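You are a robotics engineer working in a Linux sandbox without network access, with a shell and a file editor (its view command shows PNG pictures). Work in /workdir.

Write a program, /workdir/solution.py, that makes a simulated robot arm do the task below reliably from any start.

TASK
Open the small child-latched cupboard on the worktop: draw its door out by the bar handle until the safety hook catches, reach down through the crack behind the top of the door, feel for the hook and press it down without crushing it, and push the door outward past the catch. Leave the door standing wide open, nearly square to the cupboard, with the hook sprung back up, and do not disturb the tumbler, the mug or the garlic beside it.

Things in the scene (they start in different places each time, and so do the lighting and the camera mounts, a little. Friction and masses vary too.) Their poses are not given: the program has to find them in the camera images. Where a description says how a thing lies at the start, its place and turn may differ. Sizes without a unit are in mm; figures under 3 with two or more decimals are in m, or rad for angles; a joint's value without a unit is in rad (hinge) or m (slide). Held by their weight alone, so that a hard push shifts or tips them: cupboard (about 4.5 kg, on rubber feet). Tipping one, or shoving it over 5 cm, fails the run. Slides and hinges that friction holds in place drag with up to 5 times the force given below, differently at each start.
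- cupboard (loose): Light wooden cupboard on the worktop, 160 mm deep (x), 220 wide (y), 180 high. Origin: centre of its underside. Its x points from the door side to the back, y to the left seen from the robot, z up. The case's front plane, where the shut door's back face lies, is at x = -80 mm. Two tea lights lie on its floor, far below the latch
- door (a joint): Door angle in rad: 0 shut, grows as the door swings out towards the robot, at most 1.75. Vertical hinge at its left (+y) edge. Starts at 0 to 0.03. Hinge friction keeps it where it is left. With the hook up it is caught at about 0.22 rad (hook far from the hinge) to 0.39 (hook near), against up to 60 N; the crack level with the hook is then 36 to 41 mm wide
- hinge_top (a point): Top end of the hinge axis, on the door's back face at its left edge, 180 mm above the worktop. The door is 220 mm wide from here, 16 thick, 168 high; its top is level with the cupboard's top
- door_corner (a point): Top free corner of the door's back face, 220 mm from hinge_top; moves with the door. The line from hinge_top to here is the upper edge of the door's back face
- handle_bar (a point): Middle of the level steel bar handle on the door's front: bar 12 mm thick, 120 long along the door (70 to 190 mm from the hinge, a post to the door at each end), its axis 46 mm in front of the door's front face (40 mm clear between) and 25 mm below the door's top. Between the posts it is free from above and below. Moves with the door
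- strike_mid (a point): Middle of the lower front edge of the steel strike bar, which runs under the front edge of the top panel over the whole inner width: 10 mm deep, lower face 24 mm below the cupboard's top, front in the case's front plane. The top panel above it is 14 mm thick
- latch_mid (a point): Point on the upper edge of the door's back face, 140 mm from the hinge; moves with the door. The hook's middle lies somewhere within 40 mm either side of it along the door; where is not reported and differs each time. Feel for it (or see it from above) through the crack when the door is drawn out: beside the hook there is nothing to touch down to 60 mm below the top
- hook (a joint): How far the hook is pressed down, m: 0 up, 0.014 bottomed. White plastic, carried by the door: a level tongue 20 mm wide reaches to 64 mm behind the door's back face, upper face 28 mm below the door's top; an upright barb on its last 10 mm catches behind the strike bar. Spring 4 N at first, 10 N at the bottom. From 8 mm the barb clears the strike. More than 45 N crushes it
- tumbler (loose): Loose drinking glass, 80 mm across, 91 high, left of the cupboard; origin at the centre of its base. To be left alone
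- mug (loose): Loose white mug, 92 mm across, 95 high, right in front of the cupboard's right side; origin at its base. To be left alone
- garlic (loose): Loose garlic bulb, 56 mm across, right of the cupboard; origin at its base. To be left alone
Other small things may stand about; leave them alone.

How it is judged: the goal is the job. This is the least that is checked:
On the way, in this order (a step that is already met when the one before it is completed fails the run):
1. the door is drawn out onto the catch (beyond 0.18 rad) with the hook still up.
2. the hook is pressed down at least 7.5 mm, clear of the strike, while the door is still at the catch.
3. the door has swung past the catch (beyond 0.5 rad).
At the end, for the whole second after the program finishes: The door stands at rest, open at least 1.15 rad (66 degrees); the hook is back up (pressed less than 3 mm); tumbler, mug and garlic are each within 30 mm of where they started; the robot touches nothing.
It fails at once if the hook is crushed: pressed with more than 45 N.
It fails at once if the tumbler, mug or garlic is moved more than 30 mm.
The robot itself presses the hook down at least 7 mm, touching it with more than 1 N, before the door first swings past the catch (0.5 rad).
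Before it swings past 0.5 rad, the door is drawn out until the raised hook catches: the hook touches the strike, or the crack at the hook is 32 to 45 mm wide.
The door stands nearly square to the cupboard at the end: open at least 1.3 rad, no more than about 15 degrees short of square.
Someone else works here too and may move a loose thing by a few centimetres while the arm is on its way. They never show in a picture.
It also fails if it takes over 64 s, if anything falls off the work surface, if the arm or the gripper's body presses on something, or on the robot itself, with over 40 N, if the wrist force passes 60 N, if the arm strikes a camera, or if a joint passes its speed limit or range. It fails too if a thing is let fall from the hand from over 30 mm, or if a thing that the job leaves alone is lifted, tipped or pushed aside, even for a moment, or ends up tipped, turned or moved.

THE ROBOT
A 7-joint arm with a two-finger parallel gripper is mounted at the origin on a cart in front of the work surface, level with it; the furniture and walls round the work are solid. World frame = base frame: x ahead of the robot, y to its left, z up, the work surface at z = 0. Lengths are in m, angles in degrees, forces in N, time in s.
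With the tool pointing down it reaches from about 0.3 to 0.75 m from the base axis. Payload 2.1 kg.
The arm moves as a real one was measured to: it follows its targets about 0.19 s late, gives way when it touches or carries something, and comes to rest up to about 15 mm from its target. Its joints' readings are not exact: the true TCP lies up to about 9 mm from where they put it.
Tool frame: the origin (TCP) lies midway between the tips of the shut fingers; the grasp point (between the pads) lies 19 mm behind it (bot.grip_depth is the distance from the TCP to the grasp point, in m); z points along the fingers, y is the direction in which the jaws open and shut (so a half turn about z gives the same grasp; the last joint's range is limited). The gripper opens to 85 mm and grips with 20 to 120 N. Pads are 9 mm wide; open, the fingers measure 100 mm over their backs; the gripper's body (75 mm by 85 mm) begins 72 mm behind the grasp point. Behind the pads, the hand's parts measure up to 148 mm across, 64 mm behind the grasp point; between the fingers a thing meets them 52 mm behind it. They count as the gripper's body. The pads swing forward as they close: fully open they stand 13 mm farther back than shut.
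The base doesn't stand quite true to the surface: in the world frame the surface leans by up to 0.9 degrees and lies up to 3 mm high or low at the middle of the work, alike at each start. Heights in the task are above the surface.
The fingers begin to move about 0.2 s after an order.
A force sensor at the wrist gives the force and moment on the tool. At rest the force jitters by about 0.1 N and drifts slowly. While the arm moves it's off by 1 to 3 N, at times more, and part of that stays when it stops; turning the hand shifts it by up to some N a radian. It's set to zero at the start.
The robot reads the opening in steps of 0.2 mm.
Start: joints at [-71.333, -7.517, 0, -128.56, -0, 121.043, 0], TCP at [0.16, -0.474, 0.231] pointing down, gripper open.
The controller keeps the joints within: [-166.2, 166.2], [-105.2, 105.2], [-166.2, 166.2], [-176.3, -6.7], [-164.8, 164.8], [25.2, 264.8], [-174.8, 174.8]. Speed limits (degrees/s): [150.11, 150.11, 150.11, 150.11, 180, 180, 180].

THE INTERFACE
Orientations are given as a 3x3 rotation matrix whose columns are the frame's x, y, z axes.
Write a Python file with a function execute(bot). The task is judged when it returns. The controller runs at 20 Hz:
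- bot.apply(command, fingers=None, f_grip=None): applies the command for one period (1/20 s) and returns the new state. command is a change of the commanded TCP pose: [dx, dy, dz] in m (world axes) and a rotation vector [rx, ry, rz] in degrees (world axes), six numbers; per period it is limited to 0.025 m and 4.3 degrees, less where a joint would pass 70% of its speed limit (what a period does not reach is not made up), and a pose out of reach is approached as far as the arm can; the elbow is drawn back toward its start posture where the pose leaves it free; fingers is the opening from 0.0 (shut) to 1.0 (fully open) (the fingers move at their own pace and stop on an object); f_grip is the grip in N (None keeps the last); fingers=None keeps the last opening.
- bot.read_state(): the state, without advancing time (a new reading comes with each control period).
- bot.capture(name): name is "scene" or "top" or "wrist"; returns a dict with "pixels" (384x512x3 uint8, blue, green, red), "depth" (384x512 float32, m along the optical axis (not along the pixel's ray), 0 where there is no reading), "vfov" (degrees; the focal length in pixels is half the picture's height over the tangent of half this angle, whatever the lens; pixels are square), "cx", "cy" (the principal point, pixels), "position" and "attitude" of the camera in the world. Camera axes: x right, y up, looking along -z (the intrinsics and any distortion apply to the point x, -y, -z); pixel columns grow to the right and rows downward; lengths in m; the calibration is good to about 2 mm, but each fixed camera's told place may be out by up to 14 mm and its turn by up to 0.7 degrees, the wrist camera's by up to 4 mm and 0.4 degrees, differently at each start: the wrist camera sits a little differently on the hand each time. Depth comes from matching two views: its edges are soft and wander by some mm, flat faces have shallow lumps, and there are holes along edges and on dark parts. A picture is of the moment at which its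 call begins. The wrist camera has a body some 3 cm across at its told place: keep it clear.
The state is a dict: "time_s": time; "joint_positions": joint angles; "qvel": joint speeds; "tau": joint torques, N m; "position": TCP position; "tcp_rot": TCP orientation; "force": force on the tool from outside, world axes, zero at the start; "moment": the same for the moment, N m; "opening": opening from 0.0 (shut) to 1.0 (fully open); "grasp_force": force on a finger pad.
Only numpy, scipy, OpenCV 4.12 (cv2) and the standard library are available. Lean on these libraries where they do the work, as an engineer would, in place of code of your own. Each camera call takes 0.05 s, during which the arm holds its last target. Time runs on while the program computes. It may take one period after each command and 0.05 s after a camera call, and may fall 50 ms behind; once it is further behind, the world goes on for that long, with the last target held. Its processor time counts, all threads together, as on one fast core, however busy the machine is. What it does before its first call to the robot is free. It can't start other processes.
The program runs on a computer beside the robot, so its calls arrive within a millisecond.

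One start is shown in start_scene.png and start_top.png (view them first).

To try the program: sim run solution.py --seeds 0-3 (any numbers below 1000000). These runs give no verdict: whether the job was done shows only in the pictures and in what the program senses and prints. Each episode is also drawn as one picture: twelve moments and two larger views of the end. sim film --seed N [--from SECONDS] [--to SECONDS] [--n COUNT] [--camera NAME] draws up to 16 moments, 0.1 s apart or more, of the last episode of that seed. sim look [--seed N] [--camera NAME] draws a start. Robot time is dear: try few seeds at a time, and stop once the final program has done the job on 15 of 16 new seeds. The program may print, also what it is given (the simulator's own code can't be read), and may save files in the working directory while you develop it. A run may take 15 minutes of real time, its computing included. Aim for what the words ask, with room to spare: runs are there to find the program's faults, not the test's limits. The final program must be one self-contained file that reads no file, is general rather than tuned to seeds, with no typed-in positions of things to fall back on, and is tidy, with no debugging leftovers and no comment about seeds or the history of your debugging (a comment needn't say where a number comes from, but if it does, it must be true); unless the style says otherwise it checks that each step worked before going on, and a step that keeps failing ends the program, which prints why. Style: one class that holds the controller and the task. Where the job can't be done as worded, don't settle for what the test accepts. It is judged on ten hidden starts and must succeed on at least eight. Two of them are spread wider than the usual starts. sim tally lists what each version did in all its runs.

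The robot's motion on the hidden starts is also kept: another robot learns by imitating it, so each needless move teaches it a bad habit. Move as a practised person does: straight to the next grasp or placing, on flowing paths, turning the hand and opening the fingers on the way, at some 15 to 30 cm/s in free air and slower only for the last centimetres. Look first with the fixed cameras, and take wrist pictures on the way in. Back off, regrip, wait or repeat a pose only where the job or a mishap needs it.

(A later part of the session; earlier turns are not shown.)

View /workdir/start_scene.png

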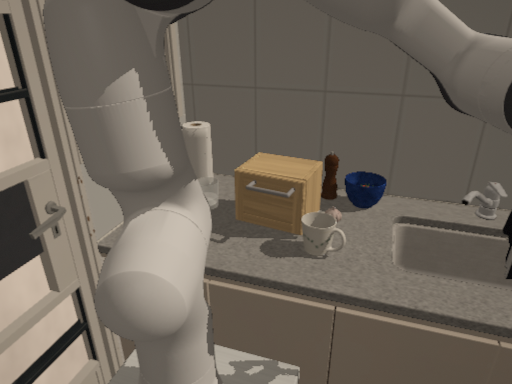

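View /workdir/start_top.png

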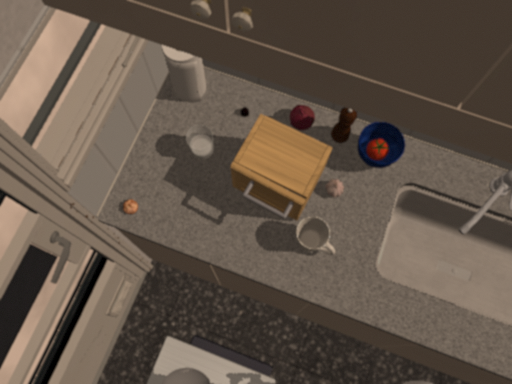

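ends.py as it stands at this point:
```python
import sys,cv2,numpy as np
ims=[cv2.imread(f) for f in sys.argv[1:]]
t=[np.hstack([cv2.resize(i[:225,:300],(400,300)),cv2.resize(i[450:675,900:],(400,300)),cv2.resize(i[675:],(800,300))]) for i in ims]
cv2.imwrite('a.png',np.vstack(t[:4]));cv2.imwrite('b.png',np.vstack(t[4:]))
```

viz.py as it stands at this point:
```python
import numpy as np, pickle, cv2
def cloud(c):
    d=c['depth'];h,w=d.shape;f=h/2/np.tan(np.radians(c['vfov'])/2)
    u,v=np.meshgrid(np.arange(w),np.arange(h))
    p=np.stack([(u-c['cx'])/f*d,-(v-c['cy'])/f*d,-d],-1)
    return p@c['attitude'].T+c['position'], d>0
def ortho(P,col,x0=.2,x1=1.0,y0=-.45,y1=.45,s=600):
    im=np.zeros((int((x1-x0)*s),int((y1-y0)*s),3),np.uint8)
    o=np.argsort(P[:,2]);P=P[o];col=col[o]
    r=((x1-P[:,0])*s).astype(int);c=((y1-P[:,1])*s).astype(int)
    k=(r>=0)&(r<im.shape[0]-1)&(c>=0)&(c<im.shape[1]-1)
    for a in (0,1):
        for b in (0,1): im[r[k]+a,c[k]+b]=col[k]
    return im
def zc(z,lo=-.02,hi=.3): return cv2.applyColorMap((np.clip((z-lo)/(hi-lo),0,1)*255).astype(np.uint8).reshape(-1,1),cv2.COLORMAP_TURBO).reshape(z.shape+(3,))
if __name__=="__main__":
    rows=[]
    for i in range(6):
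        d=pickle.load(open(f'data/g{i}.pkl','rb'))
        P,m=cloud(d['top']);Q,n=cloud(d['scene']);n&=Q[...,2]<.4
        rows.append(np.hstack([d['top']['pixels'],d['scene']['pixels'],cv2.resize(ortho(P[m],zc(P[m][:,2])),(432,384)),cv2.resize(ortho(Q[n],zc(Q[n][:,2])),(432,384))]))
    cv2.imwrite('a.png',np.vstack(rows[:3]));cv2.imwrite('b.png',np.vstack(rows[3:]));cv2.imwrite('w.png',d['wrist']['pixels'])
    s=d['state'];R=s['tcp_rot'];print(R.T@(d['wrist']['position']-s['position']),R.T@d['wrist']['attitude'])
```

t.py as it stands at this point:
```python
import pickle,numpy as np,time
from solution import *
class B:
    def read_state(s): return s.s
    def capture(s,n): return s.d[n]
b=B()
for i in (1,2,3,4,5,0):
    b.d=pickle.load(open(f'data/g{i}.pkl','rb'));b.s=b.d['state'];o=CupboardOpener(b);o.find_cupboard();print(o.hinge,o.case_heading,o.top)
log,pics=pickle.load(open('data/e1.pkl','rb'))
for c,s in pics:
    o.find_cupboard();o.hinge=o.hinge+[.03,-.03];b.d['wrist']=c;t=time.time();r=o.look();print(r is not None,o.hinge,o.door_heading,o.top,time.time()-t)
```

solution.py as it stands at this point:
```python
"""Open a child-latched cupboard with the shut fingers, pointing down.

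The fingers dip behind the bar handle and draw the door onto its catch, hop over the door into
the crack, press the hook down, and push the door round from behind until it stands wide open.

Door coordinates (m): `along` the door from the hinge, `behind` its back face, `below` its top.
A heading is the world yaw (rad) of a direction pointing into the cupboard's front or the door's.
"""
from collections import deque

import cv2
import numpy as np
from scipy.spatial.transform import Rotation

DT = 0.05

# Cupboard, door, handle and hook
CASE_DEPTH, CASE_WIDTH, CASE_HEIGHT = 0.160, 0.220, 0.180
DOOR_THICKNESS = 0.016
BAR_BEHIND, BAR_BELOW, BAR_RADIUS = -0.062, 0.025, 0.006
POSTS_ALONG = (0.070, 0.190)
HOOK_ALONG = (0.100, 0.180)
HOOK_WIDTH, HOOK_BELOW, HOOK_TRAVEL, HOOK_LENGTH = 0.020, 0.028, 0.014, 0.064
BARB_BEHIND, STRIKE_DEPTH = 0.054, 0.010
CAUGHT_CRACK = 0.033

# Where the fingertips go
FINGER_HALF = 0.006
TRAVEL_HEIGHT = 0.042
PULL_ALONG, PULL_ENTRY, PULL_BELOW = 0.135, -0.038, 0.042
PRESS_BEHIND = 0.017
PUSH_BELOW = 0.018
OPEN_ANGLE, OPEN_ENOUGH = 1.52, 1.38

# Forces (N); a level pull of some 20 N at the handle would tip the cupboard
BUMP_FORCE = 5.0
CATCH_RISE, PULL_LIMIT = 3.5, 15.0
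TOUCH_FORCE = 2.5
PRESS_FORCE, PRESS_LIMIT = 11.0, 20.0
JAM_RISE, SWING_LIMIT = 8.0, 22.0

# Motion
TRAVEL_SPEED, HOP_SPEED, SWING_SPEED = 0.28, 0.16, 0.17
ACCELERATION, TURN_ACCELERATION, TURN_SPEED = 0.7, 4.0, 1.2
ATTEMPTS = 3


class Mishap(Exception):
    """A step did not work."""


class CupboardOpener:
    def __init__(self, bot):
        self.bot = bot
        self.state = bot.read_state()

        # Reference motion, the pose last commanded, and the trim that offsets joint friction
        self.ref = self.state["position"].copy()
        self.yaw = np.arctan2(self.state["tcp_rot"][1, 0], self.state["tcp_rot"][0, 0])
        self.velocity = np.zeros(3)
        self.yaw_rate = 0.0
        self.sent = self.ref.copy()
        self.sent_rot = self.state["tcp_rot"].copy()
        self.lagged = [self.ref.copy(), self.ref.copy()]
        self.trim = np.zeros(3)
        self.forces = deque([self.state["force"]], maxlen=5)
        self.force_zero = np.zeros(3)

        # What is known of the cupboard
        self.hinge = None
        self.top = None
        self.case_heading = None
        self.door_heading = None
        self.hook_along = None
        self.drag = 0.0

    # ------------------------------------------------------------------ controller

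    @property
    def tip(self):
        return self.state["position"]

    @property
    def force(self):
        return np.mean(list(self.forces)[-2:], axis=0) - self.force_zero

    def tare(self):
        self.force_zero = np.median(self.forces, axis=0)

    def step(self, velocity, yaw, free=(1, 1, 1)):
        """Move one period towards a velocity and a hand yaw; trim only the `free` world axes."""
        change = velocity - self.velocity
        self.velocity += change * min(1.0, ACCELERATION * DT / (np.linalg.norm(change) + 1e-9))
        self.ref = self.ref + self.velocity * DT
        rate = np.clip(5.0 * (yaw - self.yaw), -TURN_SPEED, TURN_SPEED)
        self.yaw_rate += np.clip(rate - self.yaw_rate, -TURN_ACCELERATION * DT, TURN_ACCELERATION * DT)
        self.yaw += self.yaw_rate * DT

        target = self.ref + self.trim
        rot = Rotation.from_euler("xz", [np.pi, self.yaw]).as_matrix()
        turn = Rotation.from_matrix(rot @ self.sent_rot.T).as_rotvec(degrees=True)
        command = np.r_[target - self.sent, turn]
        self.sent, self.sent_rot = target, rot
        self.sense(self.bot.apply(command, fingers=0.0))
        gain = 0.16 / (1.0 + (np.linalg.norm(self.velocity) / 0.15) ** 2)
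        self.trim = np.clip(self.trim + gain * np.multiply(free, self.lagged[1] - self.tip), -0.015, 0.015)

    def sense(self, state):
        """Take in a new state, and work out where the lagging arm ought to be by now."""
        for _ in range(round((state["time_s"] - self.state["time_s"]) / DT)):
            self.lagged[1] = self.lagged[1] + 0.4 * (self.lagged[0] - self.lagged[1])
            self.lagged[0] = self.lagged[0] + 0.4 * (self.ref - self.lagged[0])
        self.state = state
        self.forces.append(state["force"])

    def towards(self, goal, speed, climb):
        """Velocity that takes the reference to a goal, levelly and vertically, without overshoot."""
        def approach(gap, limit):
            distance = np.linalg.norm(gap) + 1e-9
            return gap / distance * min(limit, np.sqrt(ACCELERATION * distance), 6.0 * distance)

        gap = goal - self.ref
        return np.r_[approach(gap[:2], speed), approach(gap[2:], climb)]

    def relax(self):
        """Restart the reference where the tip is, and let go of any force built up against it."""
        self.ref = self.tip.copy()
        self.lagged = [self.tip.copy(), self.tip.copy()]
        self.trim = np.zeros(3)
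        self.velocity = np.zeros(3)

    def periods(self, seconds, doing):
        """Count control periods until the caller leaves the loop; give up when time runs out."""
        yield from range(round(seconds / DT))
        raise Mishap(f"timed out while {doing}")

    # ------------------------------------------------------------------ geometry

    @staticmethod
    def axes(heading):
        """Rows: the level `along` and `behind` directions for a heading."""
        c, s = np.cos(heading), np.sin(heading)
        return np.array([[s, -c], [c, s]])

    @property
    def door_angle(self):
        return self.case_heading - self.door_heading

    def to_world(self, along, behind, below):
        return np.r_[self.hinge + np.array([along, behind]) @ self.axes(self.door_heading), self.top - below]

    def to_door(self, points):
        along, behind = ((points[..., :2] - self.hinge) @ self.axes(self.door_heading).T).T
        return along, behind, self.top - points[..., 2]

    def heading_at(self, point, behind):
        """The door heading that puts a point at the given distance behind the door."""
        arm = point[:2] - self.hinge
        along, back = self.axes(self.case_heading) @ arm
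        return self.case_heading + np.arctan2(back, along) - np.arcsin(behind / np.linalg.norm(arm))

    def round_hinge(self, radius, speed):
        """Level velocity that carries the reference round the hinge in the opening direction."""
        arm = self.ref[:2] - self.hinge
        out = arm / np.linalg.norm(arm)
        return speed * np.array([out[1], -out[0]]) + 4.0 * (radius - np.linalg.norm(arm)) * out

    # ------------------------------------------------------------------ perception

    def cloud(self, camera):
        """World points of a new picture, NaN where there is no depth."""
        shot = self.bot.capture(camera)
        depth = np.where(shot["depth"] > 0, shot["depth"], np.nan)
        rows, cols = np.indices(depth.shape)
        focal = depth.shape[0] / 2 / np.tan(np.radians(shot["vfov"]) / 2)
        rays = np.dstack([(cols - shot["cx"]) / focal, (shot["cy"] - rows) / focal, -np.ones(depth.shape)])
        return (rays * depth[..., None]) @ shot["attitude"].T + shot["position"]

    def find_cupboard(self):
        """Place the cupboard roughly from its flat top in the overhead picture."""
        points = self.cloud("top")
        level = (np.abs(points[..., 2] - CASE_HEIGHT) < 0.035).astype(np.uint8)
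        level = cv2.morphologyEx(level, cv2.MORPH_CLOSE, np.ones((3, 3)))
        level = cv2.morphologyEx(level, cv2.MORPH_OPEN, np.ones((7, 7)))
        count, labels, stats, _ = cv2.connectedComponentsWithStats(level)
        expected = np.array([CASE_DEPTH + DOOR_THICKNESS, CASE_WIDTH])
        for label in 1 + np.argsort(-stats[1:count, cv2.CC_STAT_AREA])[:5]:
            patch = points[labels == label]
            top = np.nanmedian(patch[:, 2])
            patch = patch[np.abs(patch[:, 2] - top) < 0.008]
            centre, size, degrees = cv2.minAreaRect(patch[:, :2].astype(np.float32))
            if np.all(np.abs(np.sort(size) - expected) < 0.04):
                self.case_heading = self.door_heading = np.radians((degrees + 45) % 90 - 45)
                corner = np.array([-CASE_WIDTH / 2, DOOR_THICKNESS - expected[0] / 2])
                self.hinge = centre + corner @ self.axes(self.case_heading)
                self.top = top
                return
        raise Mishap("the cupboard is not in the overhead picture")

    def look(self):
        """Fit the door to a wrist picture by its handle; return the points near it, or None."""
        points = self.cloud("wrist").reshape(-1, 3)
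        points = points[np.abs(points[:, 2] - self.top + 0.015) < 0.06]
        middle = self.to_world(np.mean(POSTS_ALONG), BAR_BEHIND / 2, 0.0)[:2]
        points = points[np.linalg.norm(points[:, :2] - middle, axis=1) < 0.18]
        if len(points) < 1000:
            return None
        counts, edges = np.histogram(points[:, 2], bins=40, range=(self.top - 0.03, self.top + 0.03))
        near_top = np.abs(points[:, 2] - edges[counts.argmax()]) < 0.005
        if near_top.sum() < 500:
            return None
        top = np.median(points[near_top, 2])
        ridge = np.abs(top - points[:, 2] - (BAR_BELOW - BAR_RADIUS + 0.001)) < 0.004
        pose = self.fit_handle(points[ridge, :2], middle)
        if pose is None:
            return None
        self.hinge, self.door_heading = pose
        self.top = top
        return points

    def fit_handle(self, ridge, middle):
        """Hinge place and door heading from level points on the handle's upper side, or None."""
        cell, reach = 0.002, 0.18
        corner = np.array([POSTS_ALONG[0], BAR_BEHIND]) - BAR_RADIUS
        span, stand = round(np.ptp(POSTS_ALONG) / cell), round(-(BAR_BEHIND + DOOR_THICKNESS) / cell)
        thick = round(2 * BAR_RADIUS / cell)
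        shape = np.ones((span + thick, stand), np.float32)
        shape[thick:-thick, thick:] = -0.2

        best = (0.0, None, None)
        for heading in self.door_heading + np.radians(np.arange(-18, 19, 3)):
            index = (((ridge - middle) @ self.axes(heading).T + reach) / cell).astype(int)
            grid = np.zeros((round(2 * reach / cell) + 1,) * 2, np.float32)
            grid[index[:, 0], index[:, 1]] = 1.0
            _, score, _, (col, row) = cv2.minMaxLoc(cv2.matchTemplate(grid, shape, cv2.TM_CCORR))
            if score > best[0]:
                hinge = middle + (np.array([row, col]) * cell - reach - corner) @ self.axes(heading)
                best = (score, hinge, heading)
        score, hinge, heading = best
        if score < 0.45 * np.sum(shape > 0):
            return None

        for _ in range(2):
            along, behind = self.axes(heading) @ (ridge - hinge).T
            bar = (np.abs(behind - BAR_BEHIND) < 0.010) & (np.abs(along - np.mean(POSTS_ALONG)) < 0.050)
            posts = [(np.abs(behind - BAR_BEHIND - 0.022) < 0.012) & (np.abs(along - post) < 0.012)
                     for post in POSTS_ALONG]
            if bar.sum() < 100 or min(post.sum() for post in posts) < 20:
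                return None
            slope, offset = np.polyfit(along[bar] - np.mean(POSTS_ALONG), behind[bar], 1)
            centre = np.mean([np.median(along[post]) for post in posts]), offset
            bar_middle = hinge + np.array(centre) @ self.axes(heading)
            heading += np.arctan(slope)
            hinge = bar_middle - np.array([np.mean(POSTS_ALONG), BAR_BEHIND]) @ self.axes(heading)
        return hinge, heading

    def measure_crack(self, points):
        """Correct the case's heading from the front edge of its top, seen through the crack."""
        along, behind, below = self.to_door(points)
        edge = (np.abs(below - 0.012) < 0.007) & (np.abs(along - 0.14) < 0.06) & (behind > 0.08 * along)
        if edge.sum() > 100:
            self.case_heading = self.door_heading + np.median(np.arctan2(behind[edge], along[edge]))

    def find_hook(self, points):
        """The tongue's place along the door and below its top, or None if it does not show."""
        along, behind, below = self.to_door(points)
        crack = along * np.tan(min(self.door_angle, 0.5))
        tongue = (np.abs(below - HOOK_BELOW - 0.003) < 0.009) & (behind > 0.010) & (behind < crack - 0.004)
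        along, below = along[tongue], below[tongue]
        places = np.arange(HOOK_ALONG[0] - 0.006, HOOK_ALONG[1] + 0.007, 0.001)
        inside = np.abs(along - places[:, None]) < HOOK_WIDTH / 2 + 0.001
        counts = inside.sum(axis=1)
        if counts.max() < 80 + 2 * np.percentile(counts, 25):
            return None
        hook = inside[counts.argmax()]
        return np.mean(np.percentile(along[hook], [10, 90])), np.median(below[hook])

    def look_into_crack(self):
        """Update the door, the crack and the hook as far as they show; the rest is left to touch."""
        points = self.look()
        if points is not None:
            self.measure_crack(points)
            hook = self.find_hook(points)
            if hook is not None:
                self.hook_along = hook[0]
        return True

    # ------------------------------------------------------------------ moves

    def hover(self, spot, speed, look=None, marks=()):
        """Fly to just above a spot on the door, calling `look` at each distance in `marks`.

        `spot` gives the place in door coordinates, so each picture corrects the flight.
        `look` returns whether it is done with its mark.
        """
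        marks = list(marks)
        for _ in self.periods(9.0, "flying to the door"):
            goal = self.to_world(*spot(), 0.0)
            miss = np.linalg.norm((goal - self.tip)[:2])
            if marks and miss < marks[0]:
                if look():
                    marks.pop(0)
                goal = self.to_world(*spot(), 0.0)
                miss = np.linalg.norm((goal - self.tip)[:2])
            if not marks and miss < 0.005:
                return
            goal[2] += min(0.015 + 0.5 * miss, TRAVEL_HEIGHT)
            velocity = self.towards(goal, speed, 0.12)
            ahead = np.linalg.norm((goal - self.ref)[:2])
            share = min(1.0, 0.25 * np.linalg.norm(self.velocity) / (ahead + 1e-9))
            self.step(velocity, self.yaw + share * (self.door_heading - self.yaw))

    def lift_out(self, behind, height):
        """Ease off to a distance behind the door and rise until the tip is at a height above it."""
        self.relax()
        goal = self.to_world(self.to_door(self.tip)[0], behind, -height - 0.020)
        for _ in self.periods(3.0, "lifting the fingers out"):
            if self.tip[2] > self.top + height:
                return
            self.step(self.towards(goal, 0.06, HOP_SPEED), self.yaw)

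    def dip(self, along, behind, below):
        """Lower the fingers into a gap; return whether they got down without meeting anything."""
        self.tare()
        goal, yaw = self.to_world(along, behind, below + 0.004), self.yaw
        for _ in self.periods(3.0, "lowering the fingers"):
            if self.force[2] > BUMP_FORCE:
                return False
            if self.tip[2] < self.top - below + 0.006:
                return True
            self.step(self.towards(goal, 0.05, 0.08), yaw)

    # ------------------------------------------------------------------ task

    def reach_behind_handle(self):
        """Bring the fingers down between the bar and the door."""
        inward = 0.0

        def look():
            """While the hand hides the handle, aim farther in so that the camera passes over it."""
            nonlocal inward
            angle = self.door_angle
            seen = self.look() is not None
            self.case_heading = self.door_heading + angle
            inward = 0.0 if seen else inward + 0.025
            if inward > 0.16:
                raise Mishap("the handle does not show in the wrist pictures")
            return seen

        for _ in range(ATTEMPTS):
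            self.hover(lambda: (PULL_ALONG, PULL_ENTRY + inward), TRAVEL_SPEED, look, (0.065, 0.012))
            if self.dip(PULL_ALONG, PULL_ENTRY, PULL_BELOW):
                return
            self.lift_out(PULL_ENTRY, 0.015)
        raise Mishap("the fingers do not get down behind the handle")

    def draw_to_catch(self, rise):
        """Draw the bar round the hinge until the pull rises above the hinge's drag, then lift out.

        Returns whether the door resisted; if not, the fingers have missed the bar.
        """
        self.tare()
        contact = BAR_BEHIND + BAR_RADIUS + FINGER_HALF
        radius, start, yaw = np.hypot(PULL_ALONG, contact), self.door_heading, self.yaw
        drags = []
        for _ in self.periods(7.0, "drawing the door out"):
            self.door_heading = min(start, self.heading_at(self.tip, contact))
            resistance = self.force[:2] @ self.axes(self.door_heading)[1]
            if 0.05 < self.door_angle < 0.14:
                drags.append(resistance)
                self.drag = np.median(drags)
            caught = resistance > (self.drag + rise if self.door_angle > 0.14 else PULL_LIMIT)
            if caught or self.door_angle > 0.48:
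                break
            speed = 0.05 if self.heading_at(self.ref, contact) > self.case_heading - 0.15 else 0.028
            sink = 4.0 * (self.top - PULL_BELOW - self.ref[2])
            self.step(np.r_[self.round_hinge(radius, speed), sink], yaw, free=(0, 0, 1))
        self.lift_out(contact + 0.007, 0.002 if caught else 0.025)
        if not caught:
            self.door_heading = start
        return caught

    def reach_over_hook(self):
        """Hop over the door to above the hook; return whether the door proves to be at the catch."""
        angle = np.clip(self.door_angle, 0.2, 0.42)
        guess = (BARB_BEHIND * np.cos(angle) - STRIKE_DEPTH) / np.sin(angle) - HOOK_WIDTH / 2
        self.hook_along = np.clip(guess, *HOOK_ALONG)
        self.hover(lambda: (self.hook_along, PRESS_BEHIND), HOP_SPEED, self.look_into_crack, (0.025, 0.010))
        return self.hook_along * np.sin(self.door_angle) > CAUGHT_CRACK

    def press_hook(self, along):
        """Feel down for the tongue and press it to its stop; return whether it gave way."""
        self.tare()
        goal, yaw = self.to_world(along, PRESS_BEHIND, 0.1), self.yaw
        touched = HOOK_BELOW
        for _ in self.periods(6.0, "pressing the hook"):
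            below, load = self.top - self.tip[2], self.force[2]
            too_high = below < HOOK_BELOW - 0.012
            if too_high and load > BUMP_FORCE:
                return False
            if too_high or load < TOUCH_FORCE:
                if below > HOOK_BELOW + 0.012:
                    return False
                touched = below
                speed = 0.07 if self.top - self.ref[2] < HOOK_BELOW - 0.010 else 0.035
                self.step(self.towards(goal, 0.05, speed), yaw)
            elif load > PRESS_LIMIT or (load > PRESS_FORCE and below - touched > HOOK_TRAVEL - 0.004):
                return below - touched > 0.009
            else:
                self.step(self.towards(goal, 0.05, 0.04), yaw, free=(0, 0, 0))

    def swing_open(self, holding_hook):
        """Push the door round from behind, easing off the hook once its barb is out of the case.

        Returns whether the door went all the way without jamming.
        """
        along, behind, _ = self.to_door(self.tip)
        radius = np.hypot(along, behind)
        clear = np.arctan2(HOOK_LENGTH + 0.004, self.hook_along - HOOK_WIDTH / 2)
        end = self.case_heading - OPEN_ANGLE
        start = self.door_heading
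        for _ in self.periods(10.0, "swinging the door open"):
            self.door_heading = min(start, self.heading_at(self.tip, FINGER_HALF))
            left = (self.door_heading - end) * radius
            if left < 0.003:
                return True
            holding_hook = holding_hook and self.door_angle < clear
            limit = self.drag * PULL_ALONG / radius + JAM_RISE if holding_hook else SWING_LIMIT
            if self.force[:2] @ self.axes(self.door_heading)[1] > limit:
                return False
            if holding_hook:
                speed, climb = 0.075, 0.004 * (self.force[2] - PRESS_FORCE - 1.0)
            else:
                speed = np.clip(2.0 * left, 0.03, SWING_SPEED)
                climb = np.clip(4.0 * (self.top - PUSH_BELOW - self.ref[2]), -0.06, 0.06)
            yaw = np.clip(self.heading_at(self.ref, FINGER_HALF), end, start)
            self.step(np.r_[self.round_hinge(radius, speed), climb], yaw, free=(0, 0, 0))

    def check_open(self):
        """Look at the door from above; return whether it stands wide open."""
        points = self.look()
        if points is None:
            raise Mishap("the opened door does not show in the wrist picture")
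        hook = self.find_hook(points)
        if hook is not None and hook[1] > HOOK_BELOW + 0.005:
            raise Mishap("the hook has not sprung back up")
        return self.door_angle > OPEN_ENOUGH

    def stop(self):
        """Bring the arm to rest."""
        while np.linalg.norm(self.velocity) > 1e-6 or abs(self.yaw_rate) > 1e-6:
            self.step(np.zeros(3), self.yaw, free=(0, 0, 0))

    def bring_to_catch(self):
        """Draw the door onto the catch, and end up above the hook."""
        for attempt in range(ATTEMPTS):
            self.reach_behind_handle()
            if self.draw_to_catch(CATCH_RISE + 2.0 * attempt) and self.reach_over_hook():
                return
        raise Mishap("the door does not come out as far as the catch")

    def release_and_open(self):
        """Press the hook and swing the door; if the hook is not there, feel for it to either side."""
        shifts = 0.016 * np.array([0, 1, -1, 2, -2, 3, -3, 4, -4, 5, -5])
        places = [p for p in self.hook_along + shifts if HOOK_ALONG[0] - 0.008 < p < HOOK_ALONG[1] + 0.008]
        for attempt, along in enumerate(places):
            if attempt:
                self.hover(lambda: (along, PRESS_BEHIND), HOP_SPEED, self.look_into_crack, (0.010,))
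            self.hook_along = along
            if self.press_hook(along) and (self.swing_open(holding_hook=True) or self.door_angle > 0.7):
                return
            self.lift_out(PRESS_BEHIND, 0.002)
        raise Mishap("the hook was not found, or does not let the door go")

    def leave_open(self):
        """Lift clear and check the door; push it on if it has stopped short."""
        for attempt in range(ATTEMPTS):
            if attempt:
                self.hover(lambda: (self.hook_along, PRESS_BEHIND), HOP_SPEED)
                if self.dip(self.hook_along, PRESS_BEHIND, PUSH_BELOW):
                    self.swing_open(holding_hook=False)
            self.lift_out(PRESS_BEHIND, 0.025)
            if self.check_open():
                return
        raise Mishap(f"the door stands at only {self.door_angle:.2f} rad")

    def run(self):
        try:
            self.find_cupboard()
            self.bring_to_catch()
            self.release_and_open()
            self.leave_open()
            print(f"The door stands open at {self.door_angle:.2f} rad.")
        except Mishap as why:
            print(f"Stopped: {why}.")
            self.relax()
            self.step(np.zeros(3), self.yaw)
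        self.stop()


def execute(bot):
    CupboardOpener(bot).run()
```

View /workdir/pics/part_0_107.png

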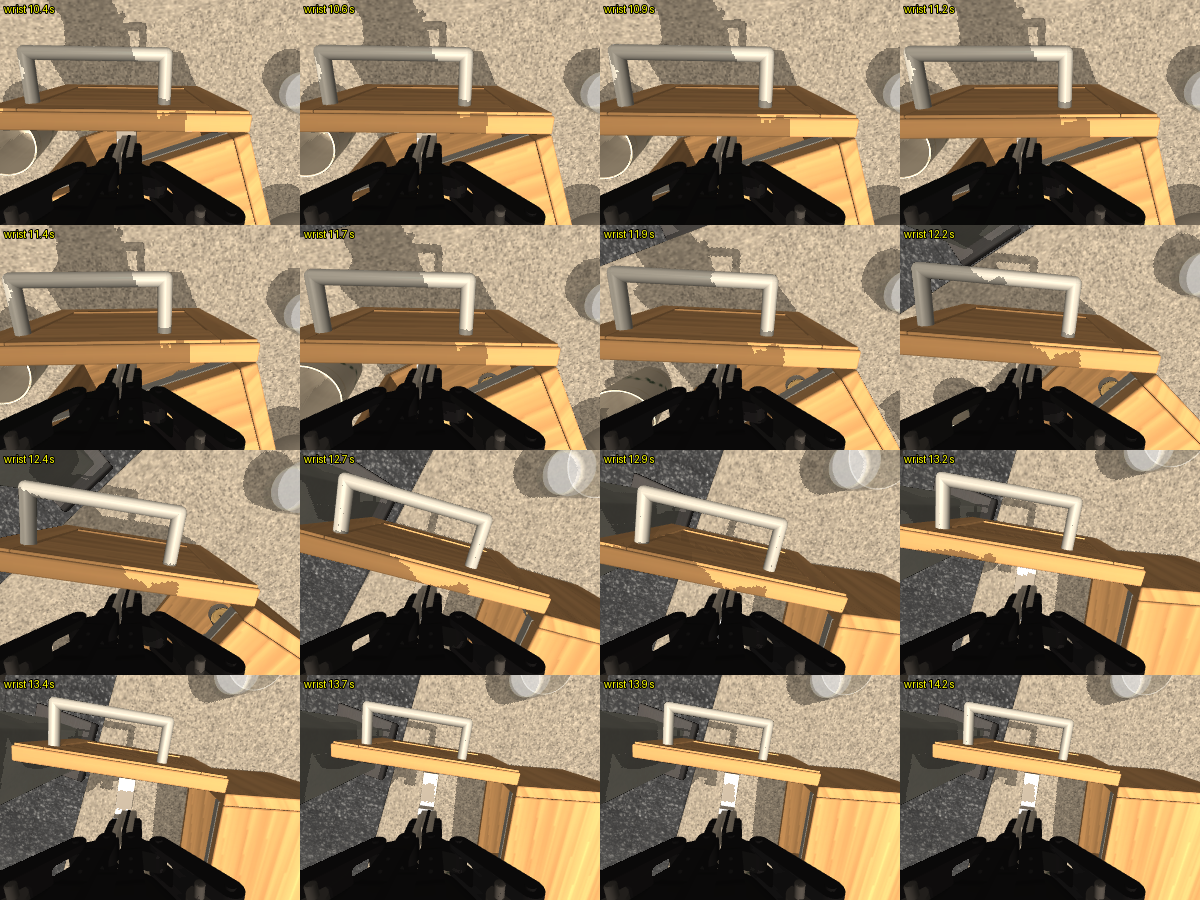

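```bash
cd /workdir; python3 - <<'E'
s=open('solution.py').read()
def rep(a,b):
    global s
    assert s.count(a)==1,a
    s=s.replace(a,b)
rep("TRAVEL_SPEED, HOP_SPEED, SWING_SPEED = 0.28, 0.16, 0.17\n","TRAVEL_SPEED, HOP_SPEED = 0.28, 0.16\nSWING_RATE = 1.05\n")
rep("0.03, SWING_SPEED)","0.03, SWING_RATE * radius)")
rep("# Motion\n","# Motion (m, rad, s)\n")
rep("OPEN_ENOUGH = 1.52,","OPEN_ENOUGH = 1.51,")
open('solution.py','w').write(s)
E
md5sum solution.py; sim run solution.py --seeds 200-207 | grep -v drawn; python3 ends.py pics/film_*_20?.png
```

View /workdir/a.png

View /workdir/b.png

```text
23d084a561f8b2b078a3375593c71912  solution.py
seed 200: ran (14.7 s)
  peaks (forces smoothed over 0.04 s; joint_speed as a share of its limit): {'wrist_N': 17.34, 'joint_speed': 0.4}
  printed:
    The door stands open at 1.51 rad.
seed 201: ran (14.05 s)
  peaks (forces smoothed over 0.04 s; joint_speed as a share of its limit): {'wrist_N': 16.74, 'joint_speed': 0.41}
  printed:
    The door stands open at 1.53 rad.
seed 202: ran (14.05 s)
  peaks (forces smoothed over 0.04 s; joint_speed as a share of its limit): {'wrist_N': 17.17, 'joint_speed': 0.39}
  printed:
    The door stands open at 1.52 rad.
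seed 203: ran (14.4 s)
  peaks (forces smoothed over 0.04 s; joint_speed as a share of its limit): {'wrist_N': 17.02, 'joint_speed': 0.43}
  printed:
    The door stands open at 1.52 rad.
seed 204: ran (14.55 s)
  peaks (forces smoothed over 0.04 s; joint_speed as a share of its limit): {'wrist_N': 17.34, 'joint_speed': 0.39}
  printed:
    The door stands open at 1.53 rad.
seed 205: ran (13.9 s)
  peaks (forces smoothed over 0.04 s; joint_speed as a share of its limit): {'wrist_N': 16.69, 'joint_speed': 0.39}
  printed:
    The door stands open at 1.53 rad.
seed 206: ran (13.9 s)
  peaks (forces smoothed over 0.04 s; joint_speed as a share of its limit): {'wrist_N': 17.86, 'joint_speed': 0.38}
  printed:
    The door stands open at 1.57 rad.
seed 207: ran (13.75 s)
  peaks (forces smoothed over 0.04 s; joint_speed as a share of its limit): {'wrist_N': 16.88, 'joint_speed': 0.41}
  printed:
    The door stands open at 1.51 rad.
8 run
```

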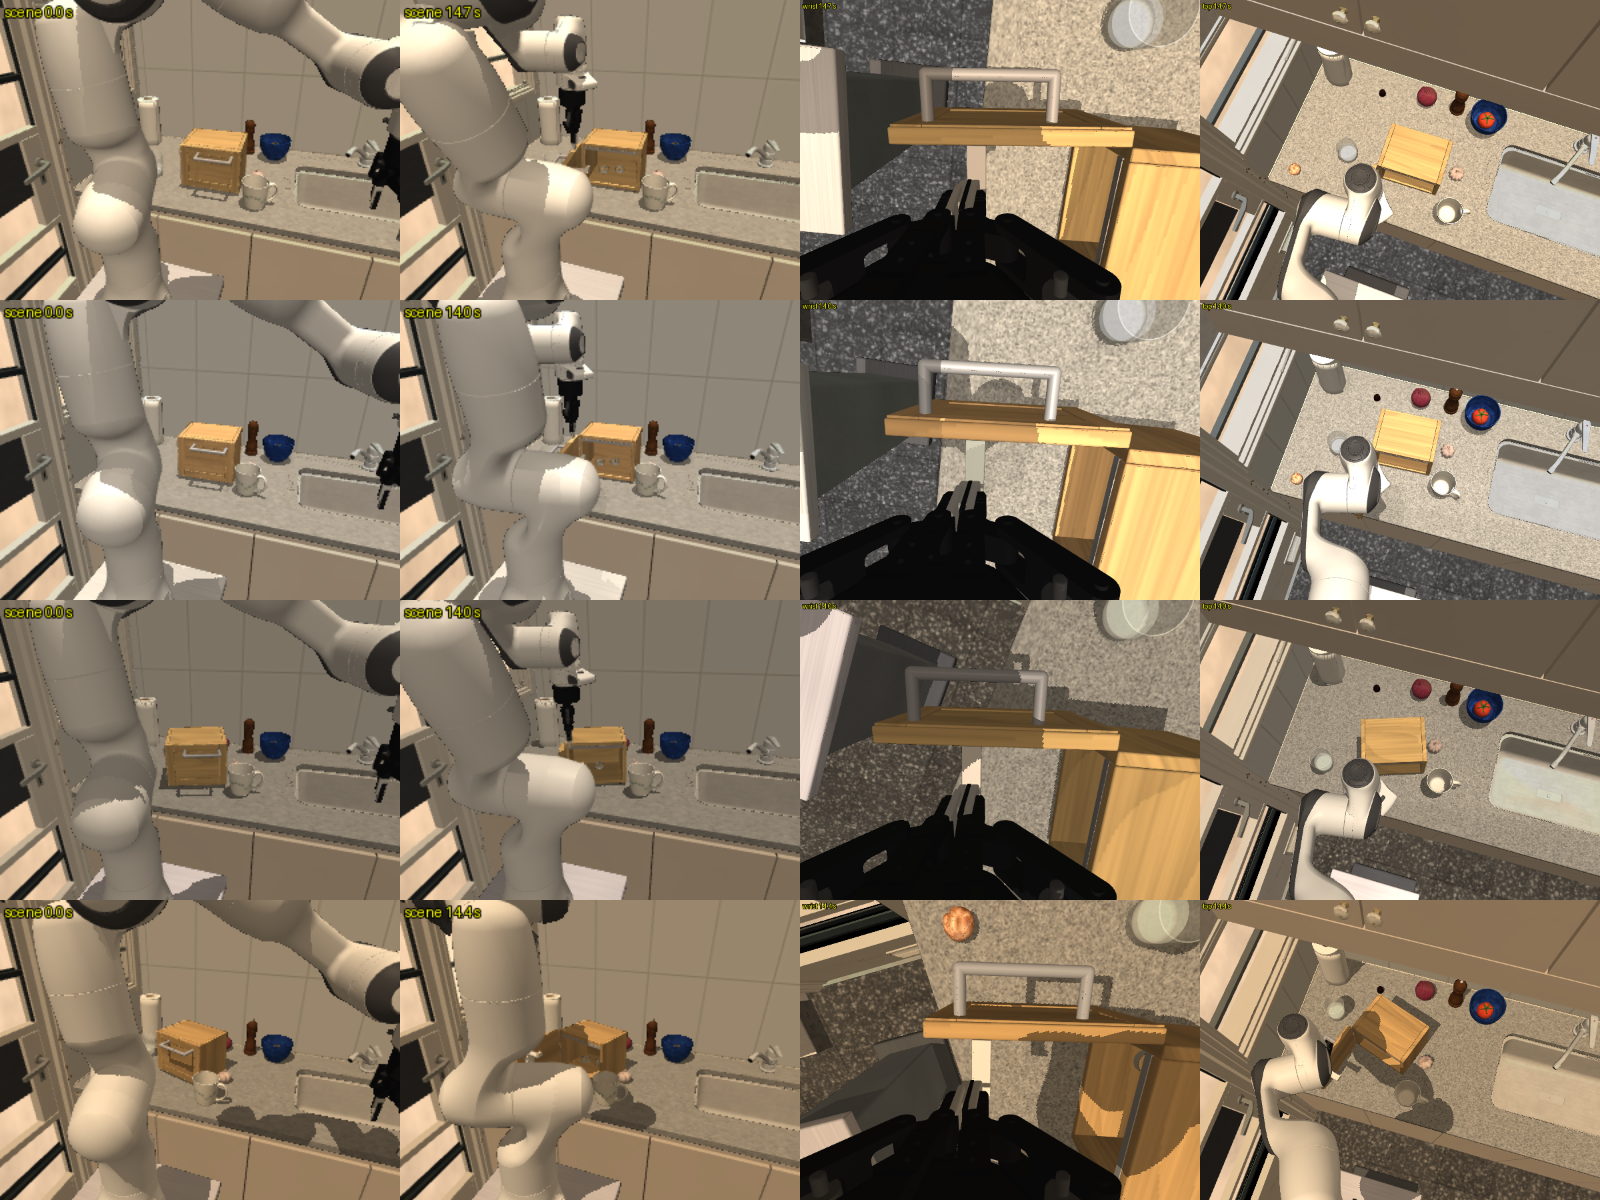

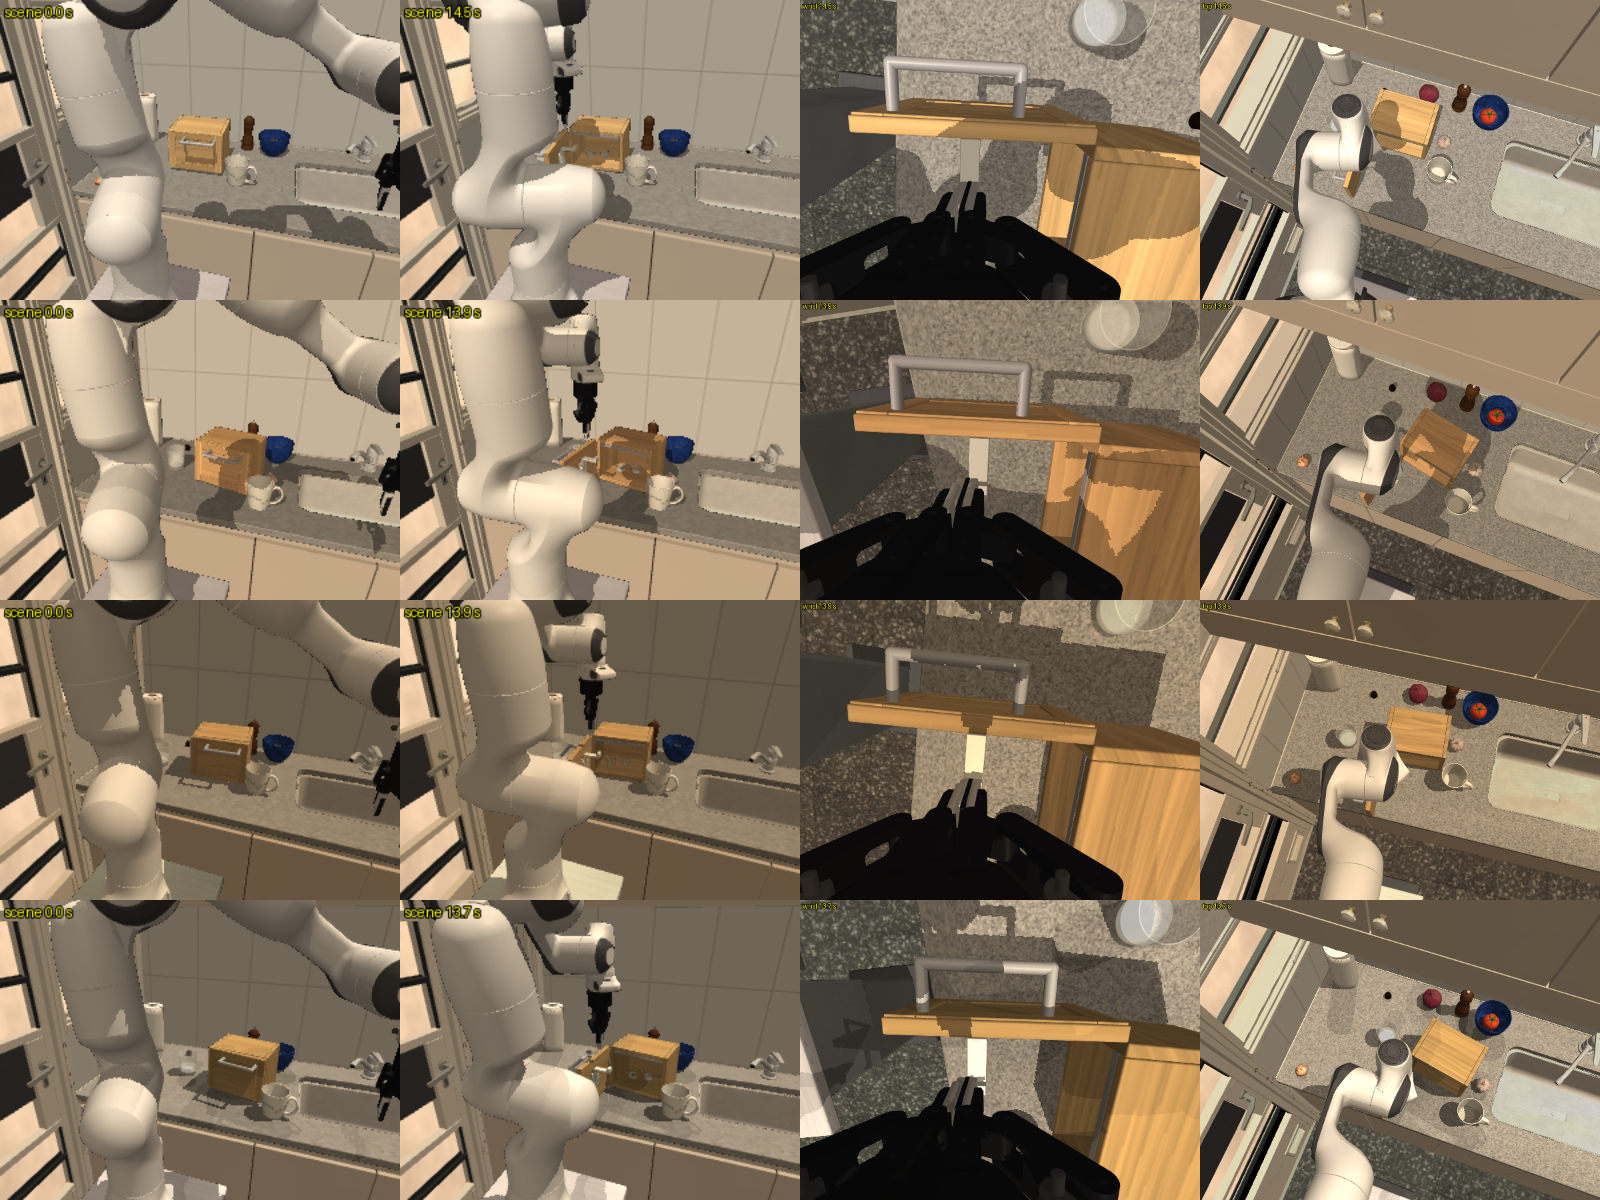

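```bash
cd /workdir; sim run solution.py --seeds 208-215 | grep -v drawn; python3 ends.py pics/film_*_20[89].png pics/film_*_21?.png
cat > t.py <<'E'
from viz import *
from scipy.spatial import cKDTree
def fk(q):
    q=np.radians(q);a=[0,0,0,.0825,-.0825,0,.088];dd=[.333,0,.316,0,.384,0,0];al=np.radians([0,-90,90,90,-90,90,90]);T=np.eye(4);o=[]
    for i in range(7):
        c,s,ca,sa=np.cos(q[i]),np.sin(q[i]),np.cos(al[i]),np.sin(al[i])
        T=T@np.array([[c,-s,0,a[i]],[s*ca,c*ca,-sa,-sa*dd[i]],[s*sa,c*sa,ca,ca*dd[i]],[0,0,0,1]]);o.append(T[:3,3])
    return np.array(o)
d=pickle.load(open('data/g1.pkl','rb'));P,m=cloud(d['top']);P=P[m]
for x in np.arange(-.1,.7,.1):
    k=(abs(P[:,0]-x)<.05)&(P[:,2]>.3)&(P[:,2]<.8)&(P[:,1]>.22)&(P[:,0]<.58)
    if k.sum()>20: print('x %.1f left obstacle y'%x,np.percentile(P[k,1],[1,10]).round(3))
for r in range(9):
    log,_=pickle.load(open('runs/r%03d.pkl'%r,'rb'));J=np.array([fk(s['joint_positions']) for s in log]);q=np.array([s['joint_positions'] for s in log])
    print(r,'max y elbow/wrist/flange',J[:,[3,4,6],1].max(0).round(2),'max x flange %.2f z %.2f'%(J[:,6,0].max(),J[J[:,6,0]>J[:,6,0].max()-.05,6,2].max()),'q4 min %.0f q7 %.0f %.0f'%(q[:,3].min(),q[:,6].min(),q[:,6].max()))
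E
python3 t.py; sim tally | tail -8
```

View /workdir/a.png

View /workdir/b.png

```text
seed 208: ran (14.95 s)
  peaks (forces smoothed over 0.04 s; joint_speed as a share of its limit): {'wrist_N': 16.83, 'joint_speed': 0.42}
  printed:
    The door stands open at 1.52 rad.
seed 209: ran (14.85 s)
  peaks (forces smoothed over 0.04 s; joint_speed as a share of its limit): {'wrist_N': 17.46, 'joint_speed': 0.43}
  printed:
    The door stands open at 1.51 rad.
seed 210: ran (13.7 s)
  peaks (forces smoothed over 0.04 s; joint_speed as a share of its limit): {'wrist_N': 16.54, 'joint_speed': 0.41}
  printed:
    The door stands open at 1.52 rad.
seed 211: ran (14.3 s)
  peaks (forces smoothed over 0.04 s; joint_speed as a share of its limit): {'wrist_N': 17.41, 'joint_speed': 0.42}
  printed:
    The door stands open at 1.50 rad.
seed 212: ran (14.4 s)
  peaks (forces smoothed over 0.04 s; joint_speed as a share of its limit): {'wrist_N': 17.99, 'joint_speed': 0.4}
  printed:
    The door stands open at 1.53 rad.
seed 213: ran (14.8 s)
  peaks (forces smoothed over 0.04 s; joint_speed as a share of its limit): {'wrist_N': 16.64, 'joint_speed': 0.44}
  printed:
    The door stands open at 1.51 rad.
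seed 214: ran (14.15 s)
  peaks (forces smoothed over 0.04 s; joint_speed as a share of its limit): {'wrist_N': 17.02, 'joint_speed': 0.43}
  printed:
    The door stands open at 1.51 rad.
seed 215: ran (14.0 s)
  peaks (forces smoothed over 0.04 s; joint_speed as a share of its limit): {'wrist_N': 18.28, 'joint_speed': 0.39}
  printed:
    The door stands open at 1.52 rad.
8 run
x 0.2 left obstacle y [0.506 0.509]
x 0.3 left obstacle y [0.505 0.507]
x 0.4 left obstacle y [0.485 0.488]
x 0.5 left obstacle y [0.497 0.5  ]
x 0.6 left obstacle y [0.496 0.498]
0 max y elbow/wrist/flange [0.06 0.13 0.16] max x flange 0.53 z 0.54 q4 min -148 q7 -2 113
1 max y elbow/wrist/flange [0.08 0.15 0.18] max x flange 0.48 z 0.53 q4 min -153 q7 -9 102
2 max y elbow/wrist/flange [0.04 0.11 0.13] max x flange 0.62 z 0.53 q4 min -140 q7 -0 109
3 max y elbow/wrist/flange [0.05 0.12 0.15] max x flange 0.55 z 0.53 q4 min -145 q7 -1 114
4 max y elbow/wrist/flange [0.04 0.06 0.07] max x flange 0.58 z 0.54 q4 min -147 q7 -11 84
5 max y elbow/wrist/flange [0.08 0.12 0.15] max x flange 0.59 z 0.52 q4 min -154 q7 -17 85
6 max y elbow/wrist/flange [0.04 0.12 0.15] max x flange 0.67 z 0.53 q4 min -141 q7 -4 98
7 max y elbow/wrist/flange [0.05 0.09 0.11] max x flange 0.54 z 0.53 q4 min -147 q7 -6 107
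8 max y elbow/wrist/flange [0.04 0.08 0.1 ] max x flange 0.55 z 0.53 q4 min -141 q7 -0 114
version 3, dev.py: 1 runs, on seeds 0; peak wrist force 16 N, highest fall 0 mm, largest shift of a thing to be left alone 0 mm
version 4, dev.py: 4 runs, on seeds 1-4; peak wrist force 18 N, highest fall 0 mm, largest shift of a thing to be left alone 0 mm
version 5, devA.py: 1 runs, on seeds 5; peak wrist force 17 N, highest fall 0 mm, largest shift of a thing to be left alone 0 mm
version 6, devB.py: 1 runs, on seeds 6; peak wrist force 16 N, highest fall 0 mm, largest shift of a thing to be left alone 0 mm
version 7, devA.py: 1 runs, on seeds 7; peak wrist force 17 N, highest fall 0 mm, largest shift of a thing to be left alone 0 mm
version 8, devB.py: 1 runs, on seeds 8; peak wrist force 17 N, highest fall 0 mm, largest shift of a thing to be left alone 0 mm
version 9, solution.py: 8 runs, on seeds 100-107; peak wrist force 18 N, highest fall 0 mm, largest shift of a thing to be left alone 0 mm
version 10, solution.py as it stands: 16 runs, on seeds 200-215; peak wrist force 18 N, highest fall 0 mm, largest shift of a thing to be left alone 9 mm
```

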